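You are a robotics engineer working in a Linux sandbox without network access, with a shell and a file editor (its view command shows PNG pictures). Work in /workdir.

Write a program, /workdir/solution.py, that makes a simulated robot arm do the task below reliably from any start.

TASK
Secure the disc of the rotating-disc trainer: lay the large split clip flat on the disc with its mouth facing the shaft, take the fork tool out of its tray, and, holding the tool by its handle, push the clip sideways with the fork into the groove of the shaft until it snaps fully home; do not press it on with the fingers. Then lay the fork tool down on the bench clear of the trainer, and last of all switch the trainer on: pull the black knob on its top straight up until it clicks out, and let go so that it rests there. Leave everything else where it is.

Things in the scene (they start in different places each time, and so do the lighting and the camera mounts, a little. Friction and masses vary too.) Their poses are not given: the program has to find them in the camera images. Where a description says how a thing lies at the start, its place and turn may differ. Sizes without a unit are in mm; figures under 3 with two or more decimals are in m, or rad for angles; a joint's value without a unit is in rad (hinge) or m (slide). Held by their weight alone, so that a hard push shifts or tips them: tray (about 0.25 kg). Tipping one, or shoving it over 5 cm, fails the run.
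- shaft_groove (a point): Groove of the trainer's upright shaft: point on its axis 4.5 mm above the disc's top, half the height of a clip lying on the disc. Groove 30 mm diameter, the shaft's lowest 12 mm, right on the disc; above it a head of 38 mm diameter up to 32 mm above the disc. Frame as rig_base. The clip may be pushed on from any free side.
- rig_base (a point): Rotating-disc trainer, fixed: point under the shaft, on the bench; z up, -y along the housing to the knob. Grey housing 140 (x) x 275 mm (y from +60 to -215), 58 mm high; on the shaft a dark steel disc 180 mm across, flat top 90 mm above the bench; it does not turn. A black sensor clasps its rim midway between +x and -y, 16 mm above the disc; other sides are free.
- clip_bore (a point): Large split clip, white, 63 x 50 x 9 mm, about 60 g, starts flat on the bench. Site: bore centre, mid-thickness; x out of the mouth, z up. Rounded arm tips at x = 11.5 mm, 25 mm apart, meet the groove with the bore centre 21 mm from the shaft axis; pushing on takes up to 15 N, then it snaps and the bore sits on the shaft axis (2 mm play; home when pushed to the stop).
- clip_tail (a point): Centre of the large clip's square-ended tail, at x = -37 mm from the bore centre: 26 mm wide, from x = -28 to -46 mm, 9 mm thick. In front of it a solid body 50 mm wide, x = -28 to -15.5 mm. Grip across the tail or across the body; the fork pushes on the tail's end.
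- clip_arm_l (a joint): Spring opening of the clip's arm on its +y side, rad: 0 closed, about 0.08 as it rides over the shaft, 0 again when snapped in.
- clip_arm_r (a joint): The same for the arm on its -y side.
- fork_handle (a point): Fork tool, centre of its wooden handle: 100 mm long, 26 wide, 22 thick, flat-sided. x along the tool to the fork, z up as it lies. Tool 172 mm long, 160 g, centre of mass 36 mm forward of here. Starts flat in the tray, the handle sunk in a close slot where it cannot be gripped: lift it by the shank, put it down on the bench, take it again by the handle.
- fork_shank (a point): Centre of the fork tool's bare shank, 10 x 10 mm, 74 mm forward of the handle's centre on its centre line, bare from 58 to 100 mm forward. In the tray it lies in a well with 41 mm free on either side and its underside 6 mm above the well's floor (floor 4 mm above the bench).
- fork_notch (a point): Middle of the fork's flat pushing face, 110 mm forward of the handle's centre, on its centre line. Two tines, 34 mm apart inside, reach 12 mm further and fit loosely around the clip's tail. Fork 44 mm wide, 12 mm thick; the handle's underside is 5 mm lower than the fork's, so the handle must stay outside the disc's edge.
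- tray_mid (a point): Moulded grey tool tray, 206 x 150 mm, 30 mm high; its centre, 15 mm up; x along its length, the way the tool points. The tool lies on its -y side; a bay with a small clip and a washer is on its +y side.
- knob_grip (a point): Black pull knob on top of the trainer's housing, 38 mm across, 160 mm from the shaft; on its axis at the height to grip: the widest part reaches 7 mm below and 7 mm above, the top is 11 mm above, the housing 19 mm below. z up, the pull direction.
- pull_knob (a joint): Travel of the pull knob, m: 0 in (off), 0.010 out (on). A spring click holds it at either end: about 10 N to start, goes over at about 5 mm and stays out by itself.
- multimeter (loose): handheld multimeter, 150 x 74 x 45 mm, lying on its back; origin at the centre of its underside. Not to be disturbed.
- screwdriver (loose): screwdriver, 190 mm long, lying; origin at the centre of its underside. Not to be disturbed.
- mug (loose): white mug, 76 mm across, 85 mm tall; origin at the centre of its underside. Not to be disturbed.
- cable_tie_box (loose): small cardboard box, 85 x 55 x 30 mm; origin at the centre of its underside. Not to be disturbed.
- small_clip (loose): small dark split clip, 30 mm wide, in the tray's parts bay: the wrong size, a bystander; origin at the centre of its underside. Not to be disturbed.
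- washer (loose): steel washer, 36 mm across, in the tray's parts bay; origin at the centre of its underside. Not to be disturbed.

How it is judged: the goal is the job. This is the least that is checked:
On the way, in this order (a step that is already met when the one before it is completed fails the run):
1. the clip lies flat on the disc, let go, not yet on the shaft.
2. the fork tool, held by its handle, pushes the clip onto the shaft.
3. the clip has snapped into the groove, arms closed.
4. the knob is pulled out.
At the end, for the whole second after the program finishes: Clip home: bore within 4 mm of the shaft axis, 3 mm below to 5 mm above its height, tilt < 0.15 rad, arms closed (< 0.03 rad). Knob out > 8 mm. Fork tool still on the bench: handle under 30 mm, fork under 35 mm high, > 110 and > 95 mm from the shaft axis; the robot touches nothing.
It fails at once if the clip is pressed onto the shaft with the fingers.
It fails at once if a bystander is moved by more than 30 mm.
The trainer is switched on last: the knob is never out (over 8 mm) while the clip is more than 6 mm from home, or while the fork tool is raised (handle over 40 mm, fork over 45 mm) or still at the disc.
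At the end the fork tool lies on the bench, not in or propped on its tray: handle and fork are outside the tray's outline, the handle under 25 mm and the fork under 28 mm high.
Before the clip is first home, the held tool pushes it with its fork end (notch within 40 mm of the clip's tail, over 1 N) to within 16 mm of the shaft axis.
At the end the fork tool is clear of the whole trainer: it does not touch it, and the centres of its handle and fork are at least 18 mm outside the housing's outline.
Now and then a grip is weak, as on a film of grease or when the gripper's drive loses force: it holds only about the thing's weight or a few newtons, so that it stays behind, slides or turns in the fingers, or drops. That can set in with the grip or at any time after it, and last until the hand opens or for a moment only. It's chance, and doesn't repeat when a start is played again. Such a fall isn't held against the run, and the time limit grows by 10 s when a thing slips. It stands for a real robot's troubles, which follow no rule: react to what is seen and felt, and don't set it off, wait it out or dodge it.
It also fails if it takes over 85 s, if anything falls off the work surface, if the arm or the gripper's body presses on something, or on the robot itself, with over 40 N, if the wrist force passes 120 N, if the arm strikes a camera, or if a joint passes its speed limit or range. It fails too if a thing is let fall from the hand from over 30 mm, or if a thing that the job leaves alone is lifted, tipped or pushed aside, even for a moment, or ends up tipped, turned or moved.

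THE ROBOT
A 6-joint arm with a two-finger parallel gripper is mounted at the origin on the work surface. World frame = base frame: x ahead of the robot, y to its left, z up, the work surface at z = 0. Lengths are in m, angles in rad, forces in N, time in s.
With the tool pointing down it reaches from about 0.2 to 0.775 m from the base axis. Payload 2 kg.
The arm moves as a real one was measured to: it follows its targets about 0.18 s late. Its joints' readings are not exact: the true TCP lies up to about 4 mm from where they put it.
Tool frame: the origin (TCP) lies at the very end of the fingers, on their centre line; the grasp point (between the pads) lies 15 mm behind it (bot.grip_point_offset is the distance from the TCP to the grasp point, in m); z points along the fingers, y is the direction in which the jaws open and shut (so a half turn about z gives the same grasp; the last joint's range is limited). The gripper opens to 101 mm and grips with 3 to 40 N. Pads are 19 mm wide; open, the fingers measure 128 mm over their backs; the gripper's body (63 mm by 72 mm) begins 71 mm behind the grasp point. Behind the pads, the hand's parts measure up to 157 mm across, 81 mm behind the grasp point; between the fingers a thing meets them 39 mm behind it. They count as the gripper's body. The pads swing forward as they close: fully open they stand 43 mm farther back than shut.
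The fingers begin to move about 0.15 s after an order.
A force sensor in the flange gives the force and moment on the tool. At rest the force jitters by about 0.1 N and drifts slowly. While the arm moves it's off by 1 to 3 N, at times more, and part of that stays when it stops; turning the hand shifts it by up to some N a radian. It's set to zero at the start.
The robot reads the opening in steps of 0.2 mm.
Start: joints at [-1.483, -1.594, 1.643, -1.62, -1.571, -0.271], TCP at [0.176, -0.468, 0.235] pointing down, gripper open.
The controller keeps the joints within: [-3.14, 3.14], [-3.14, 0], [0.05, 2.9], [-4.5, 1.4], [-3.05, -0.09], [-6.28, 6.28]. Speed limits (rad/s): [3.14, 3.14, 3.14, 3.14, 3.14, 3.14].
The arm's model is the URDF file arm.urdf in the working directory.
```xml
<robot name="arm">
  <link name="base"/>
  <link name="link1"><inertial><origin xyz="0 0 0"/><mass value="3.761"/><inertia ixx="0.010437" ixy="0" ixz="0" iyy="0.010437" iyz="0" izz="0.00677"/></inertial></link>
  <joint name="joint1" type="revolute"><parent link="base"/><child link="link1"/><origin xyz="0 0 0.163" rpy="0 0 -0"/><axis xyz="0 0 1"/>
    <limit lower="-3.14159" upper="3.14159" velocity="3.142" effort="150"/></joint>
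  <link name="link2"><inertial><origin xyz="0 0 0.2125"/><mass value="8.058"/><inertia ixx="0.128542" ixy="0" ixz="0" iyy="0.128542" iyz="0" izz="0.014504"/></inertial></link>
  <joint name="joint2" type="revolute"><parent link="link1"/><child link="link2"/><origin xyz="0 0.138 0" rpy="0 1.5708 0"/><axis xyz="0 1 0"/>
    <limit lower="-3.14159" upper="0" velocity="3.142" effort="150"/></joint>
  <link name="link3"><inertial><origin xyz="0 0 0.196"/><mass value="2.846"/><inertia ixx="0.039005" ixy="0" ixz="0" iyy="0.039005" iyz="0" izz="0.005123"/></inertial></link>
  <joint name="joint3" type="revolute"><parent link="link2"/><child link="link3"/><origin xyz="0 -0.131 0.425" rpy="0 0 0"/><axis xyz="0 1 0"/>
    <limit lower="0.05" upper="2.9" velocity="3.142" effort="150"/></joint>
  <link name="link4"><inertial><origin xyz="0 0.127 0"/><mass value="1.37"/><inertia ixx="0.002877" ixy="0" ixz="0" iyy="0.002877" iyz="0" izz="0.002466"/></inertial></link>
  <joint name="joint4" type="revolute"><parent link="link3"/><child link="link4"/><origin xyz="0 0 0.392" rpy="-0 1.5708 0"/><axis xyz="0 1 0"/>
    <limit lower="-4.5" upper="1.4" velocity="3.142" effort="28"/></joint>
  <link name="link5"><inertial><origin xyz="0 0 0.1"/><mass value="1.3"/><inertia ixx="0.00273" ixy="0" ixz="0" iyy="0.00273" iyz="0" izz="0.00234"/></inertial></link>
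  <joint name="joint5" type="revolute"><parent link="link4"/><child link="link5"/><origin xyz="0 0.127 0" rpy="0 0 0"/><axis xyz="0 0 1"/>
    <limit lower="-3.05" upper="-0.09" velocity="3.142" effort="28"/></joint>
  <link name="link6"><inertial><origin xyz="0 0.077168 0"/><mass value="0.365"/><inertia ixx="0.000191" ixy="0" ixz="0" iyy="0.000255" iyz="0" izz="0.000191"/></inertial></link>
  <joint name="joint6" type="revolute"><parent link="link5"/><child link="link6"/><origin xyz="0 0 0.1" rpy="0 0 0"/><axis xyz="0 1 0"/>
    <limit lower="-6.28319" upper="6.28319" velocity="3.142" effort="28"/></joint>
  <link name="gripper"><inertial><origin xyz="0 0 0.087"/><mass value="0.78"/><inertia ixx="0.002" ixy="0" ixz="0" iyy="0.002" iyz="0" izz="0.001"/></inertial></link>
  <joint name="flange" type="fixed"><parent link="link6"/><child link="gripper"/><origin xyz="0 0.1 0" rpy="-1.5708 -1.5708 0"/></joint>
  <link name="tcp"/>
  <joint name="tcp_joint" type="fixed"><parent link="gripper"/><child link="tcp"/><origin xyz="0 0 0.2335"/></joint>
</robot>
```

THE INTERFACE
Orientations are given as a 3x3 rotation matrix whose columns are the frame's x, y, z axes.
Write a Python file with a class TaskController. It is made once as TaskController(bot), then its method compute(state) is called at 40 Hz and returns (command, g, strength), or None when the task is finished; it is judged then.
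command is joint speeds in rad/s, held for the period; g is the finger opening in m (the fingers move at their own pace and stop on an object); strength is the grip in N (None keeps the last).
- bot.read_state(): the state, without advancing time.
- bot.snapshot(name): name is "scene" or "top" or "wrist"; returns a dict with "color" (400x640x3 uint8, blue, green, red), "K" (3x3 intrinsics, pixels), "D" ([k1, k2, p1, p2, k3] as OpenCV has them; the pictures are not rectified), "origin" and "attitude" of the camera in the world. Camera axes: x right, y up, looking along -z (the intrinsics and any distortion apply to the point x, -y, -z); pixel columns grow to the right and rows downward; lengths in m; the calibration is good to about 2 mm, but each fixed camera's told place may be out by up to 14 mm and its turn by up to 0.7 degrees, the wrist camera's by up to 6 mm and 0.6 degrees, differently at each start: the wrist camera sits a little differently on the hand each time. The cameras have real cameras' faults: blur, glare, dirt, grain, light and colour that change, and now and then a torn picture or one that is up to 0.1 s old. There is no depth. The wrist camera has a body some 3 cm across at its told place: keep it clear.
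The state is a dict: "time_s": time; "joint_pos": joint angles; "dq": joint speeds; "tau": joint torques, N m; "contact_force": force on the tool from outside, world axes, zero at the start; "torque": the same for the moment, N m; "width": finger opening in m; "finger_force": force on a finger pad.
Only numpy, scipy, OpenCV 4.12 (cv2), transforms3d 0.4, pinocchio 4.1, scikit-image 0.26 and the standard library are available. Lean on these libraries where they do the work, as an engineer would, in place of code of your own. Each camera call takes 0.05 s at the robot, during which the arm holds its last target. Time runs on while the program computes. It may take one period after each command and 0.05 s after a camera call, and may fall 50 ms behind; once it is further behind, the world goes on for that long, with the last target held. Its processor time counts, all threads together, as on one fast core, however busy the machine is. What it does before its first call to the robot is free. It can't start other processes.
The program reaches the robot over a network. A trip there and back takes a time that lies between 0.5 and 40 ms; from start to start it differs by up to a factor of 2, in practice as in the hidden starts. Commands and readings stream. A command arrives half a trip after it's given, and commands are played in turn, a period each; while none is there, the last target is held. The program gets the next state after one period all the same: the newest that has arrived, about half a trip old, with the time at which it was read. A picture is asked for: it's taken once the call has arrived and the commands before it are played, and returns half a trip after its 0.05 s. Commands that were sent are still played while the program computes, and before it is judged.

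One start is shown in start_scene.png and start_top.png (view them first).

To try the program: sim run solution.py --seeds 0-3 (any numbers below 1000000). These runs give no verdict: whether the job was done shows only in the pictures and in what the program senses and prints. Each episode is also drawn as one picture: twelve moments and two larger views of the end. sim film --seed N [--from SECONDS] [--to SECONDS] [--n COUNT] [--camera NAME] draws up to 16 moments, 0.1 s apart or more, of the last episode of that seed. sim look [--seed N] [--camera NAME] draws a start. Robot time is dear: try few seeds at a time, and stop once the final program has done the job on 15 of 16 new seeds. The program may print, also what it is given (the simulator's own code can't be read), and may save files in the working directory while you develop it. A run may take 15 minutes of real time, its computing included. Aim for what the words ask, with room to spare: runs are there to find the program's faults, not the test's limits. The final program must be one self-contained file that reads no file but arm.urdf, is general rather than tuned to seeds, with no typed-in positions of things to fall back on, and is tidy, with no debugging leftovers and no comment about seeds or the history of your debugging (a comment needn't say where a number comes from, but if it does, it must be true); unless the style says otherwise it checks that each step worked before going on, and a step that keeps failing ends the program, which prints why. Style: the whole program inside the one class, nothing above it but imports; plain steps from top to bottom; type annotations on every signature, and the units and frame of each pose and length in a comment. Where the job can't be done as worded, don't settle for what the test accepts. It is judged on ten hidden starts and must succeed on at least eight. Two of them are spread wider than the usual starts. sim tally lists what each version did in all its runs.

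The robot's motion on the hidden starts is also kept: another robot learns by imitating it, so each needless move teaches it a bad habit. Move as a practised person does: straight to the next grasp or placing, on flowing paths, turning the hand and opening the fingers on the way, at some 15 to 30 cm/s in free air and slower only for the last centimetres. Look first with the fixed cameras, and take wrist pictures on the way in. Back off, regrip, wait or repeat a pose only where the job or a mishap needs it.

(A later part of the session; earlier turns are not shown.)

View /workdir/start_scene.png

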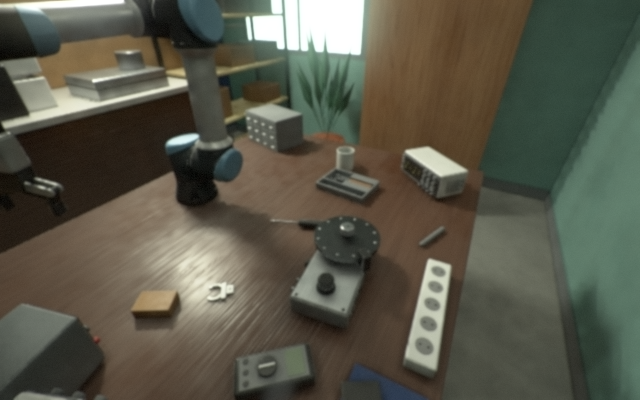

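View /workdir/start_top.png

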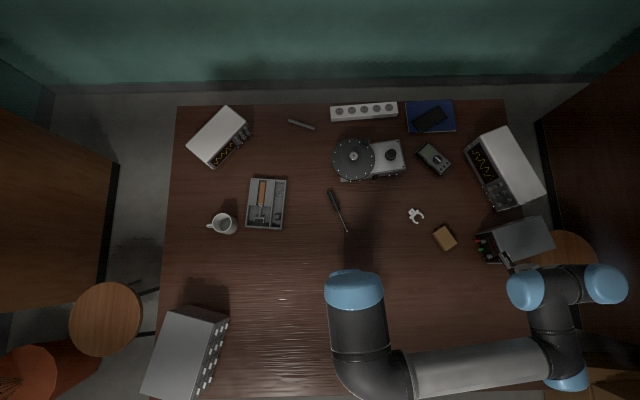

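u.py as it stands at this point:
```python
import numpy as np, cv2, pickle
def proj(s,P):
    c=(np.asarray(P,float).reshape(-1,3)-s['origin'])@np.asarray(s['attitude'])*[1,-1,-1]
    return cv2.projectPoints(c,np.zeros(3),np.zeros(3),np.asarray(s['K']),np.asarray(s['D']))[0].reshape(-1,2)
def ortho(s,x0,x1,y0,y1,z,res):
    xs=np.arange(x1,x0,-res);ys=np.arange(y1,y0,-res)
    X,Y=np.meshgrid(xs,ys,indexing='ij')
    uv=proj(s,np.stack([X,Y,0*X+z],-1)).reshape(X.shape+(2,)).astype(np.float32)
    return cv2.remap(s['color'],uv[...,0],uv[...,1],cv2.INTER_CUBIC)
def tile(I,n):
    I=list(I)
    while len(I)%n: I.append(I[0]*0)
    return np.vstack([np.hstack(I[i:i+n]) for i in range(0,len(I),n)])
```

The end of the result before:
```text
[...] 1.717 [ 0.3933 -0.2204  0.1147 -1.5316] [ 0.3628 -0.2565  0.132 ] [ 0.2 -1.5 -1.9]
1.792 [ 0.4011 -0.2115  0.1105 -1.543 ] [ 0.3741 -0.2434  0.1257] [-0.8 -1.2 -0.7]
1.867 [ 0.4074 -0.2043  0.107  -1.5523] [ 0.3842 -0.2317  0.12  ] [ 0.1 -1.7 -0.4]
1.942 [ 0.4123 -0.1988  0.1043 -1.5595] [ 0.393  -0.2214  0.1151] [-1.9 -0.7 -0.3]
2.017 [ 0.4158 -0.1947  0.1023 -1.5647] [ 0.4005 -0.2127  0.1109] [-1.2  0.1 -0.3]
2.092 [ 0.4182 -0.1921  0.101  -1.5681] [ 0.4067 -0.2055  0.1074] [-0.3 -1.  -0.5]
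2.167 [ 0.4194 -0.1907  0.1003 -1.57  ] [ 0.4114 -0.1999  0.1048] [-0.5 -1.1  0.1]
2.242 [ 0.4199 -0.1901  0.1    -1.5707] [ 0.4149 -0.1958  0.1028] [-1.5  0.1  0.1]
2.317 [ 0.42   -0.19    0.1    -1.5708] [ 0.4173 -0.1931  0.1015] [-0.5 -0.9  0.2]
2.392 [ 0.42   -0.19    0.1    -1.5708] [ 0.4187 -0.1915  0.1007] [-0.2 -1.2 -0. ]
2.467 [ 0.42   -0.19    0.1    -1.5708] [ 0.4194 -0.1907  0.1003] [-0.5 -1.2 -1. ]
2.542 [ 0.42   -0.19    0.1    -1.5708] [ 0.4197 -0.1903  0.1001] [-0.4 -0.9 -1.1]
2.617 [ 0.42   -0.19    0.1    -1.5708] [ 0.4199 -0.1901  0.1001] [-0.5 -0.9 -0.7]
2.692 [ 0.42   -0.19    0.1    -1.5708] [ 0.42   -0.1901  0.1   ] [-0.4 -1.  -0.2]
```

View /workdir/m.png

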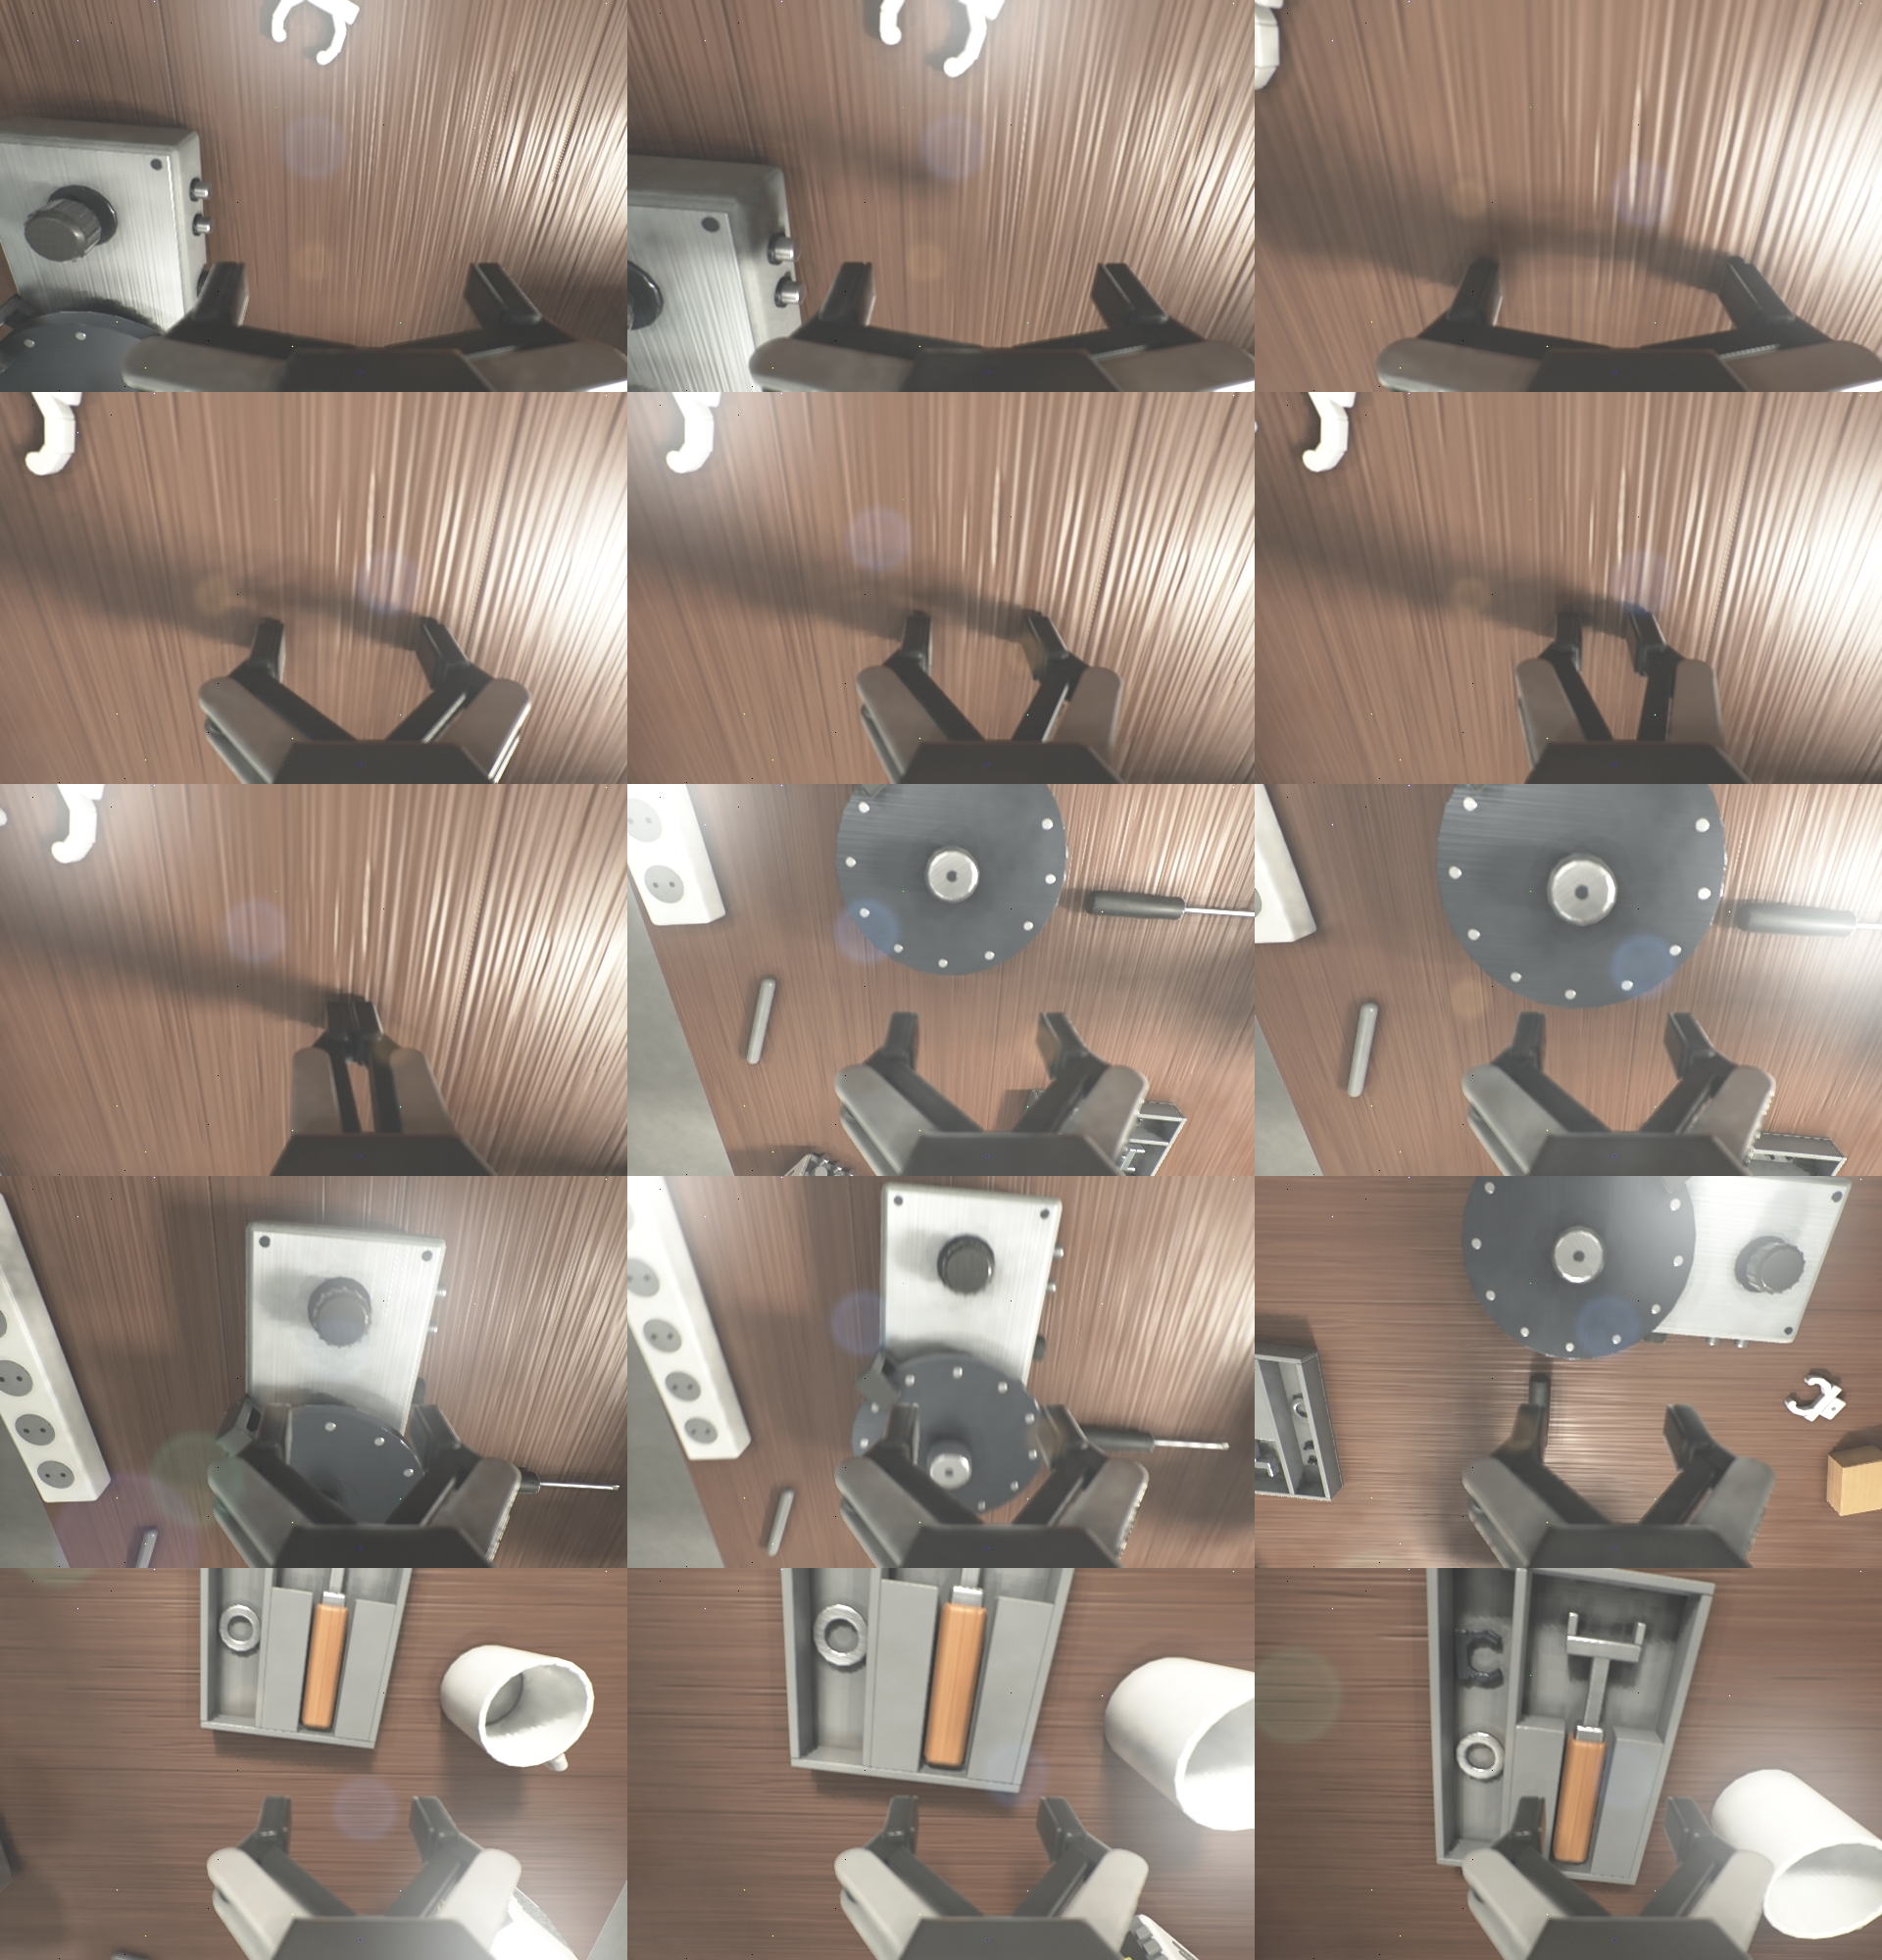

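```bash
cd /workdir; python -c "
from u import *
L,P=pickle.load(open('d/survey.pkl','rb'))
for s,p,t,w in L:
  if 12.2<s['time_s']<13.8: print(round(s['time_s'],3),(p[2]*1e3).round(2),(t[2]*1e3).round(2),s['contact_force'].round(1),s['torque'].round(2),round(s['width'],4),w,round(s['finger_force'],1))
print([(round(s['time_s'],2),round(s['width'],4),w) for s,p,t,w in L if 19.3<s['time_s']<20.6])
for t,s,a,b in P: print(t,a['time_s'],b['time_s'],s['origin'].round(4))
I=[ortho(P[14][1],.33,.57,.28,.48,.026,.0004),ortho(P[14][1],.33,.57,.28,.48,.020,.0004),ortho(P[8][1],.49,.73,-.13,.07,.09,.0004),ortho(P[9][1],.49,.73,-.29,-.09,.088,.0004)]
cv2.imwrite('m.png',np.hstack([i[:600,:500] for i in I]))
"
```

View /workdir/m.png

```text
12.208 2.5 4.0 [ 0.3 -1.3 -0.1] [ 0.01 -0.    0.01] 0.0499 0.05 0.0
12.233 2.2 3.96 [ 0.5 -1.4  0.5] [-0.    0.    0.02] 0.0499 0.05 0.0
12.258 1.9 3.85 [-0.  -1.5  0.2] [ 0.02 -0.01  0.02] 0.0499 0.05 0.0
12.283 1.6 3.72 [ 0.1 -1.4  0.5] [0.02 0.01 0.02] 0.0499 0.05 0.0
12.308 1.3 3.53 [ 0.5 -1.3 -0. ] [0.   0.   0.01] 0.0499 0.05 0.0
12.333 1.0 3.35 [ 0.5 -1.2  0.2] [0.02 0.   0.02] 0.0499 0.05 0.0
12.358 0.7 3.11 [ 0.2 -0.7  0.6] [0.   0.01 0.01] 0.0499 0.05 0.0
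12.383 0.4 2.87 [-0.3 -1.1  0.6] [0.02 0.01 0.03] 0.0499 0.05 0.0
12.408 0.1 2.6 [-0.4 -1.   0.2] [0.01 0.   0.01] 0.0499 0.05 0.0
12.433 -0.2 2.35 [-0.5 -1.5  0.3] [0.01 0.01 0.02] 0.0499 0.05 0.0
12.458 -0.5 2.07 [ 0.2 -1.5  0.4] [ 0.01 -0.    0.02] 0.0499 0.05 0.0
12.483 -0.8 1.79 [-0.2 -1.6 -0.2] [ 0.01 -0.01  0.03] 0.0499 0.05 0.0
12.508 -1.1 1.51 [ 0.2 -1.6  0.1] [ 0.01 -0.    0.03] 0.0499 0.05 0.0
12.533 -1.4 1.22 [-0.3 -1.4 -0.1] [ 0.01 -0.01  0.02] 0.0499 0.05 0.0
12.558 -1.7 0.93 [-0.4 -1.1  0.2] [ 0.   -0.    0.02] 0.0499 0.05 0.0
12.583 -2.0 0.64 [-0.5 -1.6 -0.4] [ 0.01 -0.02  0.02] 0.0499 0.05 0.0
12.608 -2.3 0.33 [-0.5 -1.8 -0.5] [ 0.   -0.01  0.02] 0.0499 0.05 0.0
12.633 -2.6 0.04 [-0.9 -2.   0.4] [ 0.01 -0.01  0.03] 0.0499 0.05 0.0
12.658 -2.9 -0.25 [-0.3 -1.7  0.7] [ 0.01 -0.    0.02] 0.0499 0.05 0.0
12.683 -3.2 -0.55 [-0.8 -1.5  1. ] [0.02 0.   0.03] 0.0499 0.05 0.0
12.708 -3.5 -0.86 [-0.5 -1.6  1. ] [0.01 0.01 0.02] 0.0499 0.05 0.0
12.733 -3.8 -1.16 [ 0.1 -1.4  0.3] [0.01 0.01 0.02] 0.0499 0.05 0.0
12.758 -4.1 -1.46 [-0.5 -1.4  0.6] [ 0.01 -0.    0.02] 0.0499 0.05 0.0
12.783 -4.4 -1.75 [-0.2 -0.5  0.2] [ 0.01 -0.01  0.01] 0.0499 0.05 0.0
12.808 -4.7 -2.07 [-0.9 -1.1  0.7] [0.01 0.   0.02] 0.0499 0.05 0.0
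12.833 -5.0 -2.36 [-1.1 -0.9  1. ] [0.02 0.   0.02] 0.0499 0.05 0.0
12.858 -5.3 -2.65 [-0.8 -1.   0.6] [ 0.02 -0.01  0.03] 0.0499 0.05 0.0
12.883 -5.6 -2.96 [-0.6 -0.6  0.3] [ 0.01 -0.    0.01] 0.0499 0.05 0.0
12.908 -5.9 -3.25 [-0.5 -1.2 -0. ] [ 0.01 -0.01  0.02] 0.0499 0.05 0.0
12.933 -6.2 -3.55 [-0.7 -1.8  0.3] [ 0.01 -0.    0.02] 0.0499 0.05 0.0
12.958 -6.5 -3.85 [ 0.3 -1.1  0.3] [0.   0.01 0.02] 0.0499 0.05 0.0
12.983 -6.8 -4.14 [-0.4 -1.4 -0.1] [ 0.01 -0.01  0.02] 0.0499 0.05 0.0
13.008 -7.1 -4.47 [-0.3 -0.9 -0.2] [0.01 0.   0.02] 0.0499 0.05 0.0
13.033 -7.4 -4.76 [-0.1 -0.7 -0.6] [ 0.01 -0.02  0.01] 0.0499 0.05 0.0
13.058 -7.7 -5.04 [ 0.2 -1.  -0.2] [-0.    0.    0.02] 0.0499 0.05 0.0
13.083 -8.0 -5.35 [ 0.1 -1.2 -0.3] [0.01 0.   0.02] 0.0499 0.05 0.0
13.108 -8.3 -5.66 [ 0.2 -1.4  0.4] [ 0.01 -0.01  0.03] 0.0499 0.05 0.0
13.133 -8.6 -5.95 [-0.7 -1.1  0.3] [ 0.01 -0.01  0.02] 0.0499 0.05 0.0
13.158 -8.9 -6.26 [-0.6 -1.3  0.4] [ 0.   -0.    0.03] 0.0499 0.05 0.0
13.183 -9.2 -6.55 [-0.7 -1.4 -0.1] [ 0.01 -0.    0.02] 0.0499 0.05 0.0
13.208 -9.5 -6.85 [-0.7 -1.2 -0. ] [ 0.01 -0.01  0.02] 0.0499 0.05 0.0
13.233 -9.8 -7.15 [-0.9 -0.9  0.1] [ 0.01 -0.01  0.02] 0.0499 0.05 0.0
13.258 -10.1 -7.44 [-0.8 -0.3  0.7] [ 0.01 -0.    0.01] 0.0499 0.05 0.0
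13.283 -10.4 -7.75 [-0.3 -0.4  0.3] [ 0.   -0.01  0.01] 0.0499 0.05 0.0
13.308 -10.7 -8.05 [-0.5 -0.5  0.2] [0.01 0.01 0.02] 0.0499 0.05 0.0
13.333 -8.7 -8.29 [-5.3  6.5 24. ] [ 2.44  1.91 -0.  ] 0.0501 0.05 12.0
13.358 -6.7 -8.4 [-9.3 12.2 39.1] [ 4.36  3.37 -0.04] 0.0501 0.05 19.4
13.383 -6.29 -8.48 [-13.2  16.5  52. ] [ 5.92  4.61 -0.06] 0.0503 0.05 25.9
13.408 -6.29 -8.56 [-16.2  20.7  63. ] [ 7.26  5.7  -0.09] 0.0503 0.05 31.5
13.433 -6.29 -8.53 [-15.8  19.3  58.4] [ 6.85  5.46 -0.1 ] 0.0503 0.05 29.1
13.458 -6.29 -8.41 [-10.8  12.1  36.5] [ 4.49  3.69 -0.09] 0.0503 0.05 18.1
13.483 -6.29 -8.21 [-2.5  3.4  9.5] [ 1.53  0.86 -0.12] 0.0501 0.05 4.6
13.508 -6.29 -8.05 [-0.6 -0.7  0.4] [ 0.04 -0.03  0.02] 0.0501 0.05 0.0
13.533 -6.29 -7.81 [-0.9 -0.7  0.2] [ 0.01 -0.01  0.03] 0.0499 0.05 0.0
13.558 -6.29 -7.53 [-0.7 -0.9  0.1] [ 0.   -0.01  0.01] 0.0499 0.05 0.0
13.583 -6.29 -7.28 [-0.7 -1.5 -0.4] [ 0.02 -0.    0.02] 0.0499 0.05 0.0
13.608 -6.29 -7.06 [-0.4 -1.1 -0.3] [ 0.01 -0.   -0.  ] 0.0499 0.05 0.0
13.633 -6.29 -6.89 [ 0.5 -0.9  0.1] [0.   0.01 0.01] 0.0499 0.05 0.0
13.658 -6.29 -6.75 [ 0.5 -0.4 -0.2] [ 0.01 -0.01  0.01] 0.0499 0.05 0.0
13.683 -6.29 -6.64 [ 0.4 -0.6 -0.3] [0.   0.   0.02] 0.0499 0.05 0.0
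13.708 -6.29 -6.56 [-0.  -0.8 -0.4] [0.   0.   0.01] 0.0499 0.05 0.0
13.733 -6.22 -6.48 [ 0.2 -0.6 -0.4] [ 0.   -0.01  0.01] 0.0499 0.05 0.0
[(19.32, -0.0, 0), (19.34, -0.0, 0.064), (19.45, -0.0, 0.064), (19.48, -0.0, 0.064), (19.5, -0.0, 0.064), (19.52, -0.0, 0.064), (19.55, -0.0, 0.064), (19.57, -0.0, 0.064), (19.6, -0.0, 0.064), (19.62, 0.0021, 0.064), (19.65, 0.005, 0.064), (19.68, 0.0081, 0.064), (19.7, 0.0114, 0.064), (19.73, 0.0146, 0.064), (19.75, 0.0177, 0.064), (19.77, 0.0208, 0.064), (19.8, 0.0241, 0.064), (19.82, 0.0272, 0.064), (19.85, 0.0304, 0.064), (19.88, 0.0335, 0.064), (19.9, 0.0368, 0.064), (19.93, 0.0399, 0.064), (19.95, 0.0431, 0.064), (19.98, 0.0464, 0.064), (20.0, 0.0495, 0.064), (20.02, 0.0526, 0.064), (20.05, 0.0557, 0.064), (20.07, 0.0591, 0.064), (20.1, 0.0622, 0.064), (20.12, 0.0636, 0.064), (20.15, 0.0639, 0.064), (20.18, 0.0641, 0.064), (20.2, 0.0641, 0.064), (20.23, 0.0641, 0.064), (20.25, 0.0641, 0.064), (20.27, 0.0641, 0.064), (20.3, 0.0641, 0.064), (20.32, 0.0641, 0.064), (20.35, 0.0641, 0.064), (20.38, 0.0641, 0.064), (20.4, 0.0641, 0.064), (20.43, 0.0641, 0.064), (20.45, 0.0641, 0.064), (20.48, 0.0641, 0.064), (20.5, 0.0641, 0.064), (20.52, 0.0641, 0.064), (20.55, 0.0641, 0.064), (20.57, 0.0641, 0.064)]
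clip 2.7417 2.825 [ 0.4368 -0.2867  0.2742]
clip 3.7 3.7833 [ 0.4368 -0.2867  0.1945]
fing 7.8833 7.9583 [ 0.3168 -0.2867  0.1324]
fing 10.8333 10.9083 [ 0.3168 -0.2867  0.1601]
fing 13.7333 13.8083 [ 0.3168 -0.2867  0.1678]
fing 16.5083 16.5917 [ 0.3168 -0.2867  0.1732]
fing 19.3417 19.425 [ 0.3168 -0.2867  0.1756]
rig 22.725 22.8 [ 0.6168 -0.0468  0.3742]
rig 23.6 23.675 [ 0.6168 -0.0467  0.3145]
rig 25.2 25.275 [ 0.6168 -0.2366  0.3142]
rig 25.7 25.775 [ 0.6173 -0.2101  0.3544]
rig 27.575 27.6583 [ 0.6367 -0.0133  0.3742]
tray 30.8833 30.9667 [0.4033 0.3831 0.3142]
tray 31.8417 31.9167 [0.4033 0.3832 0.2345]
tray 32.7917 32.8667 [0.3236 0.3832 0.2342]
```

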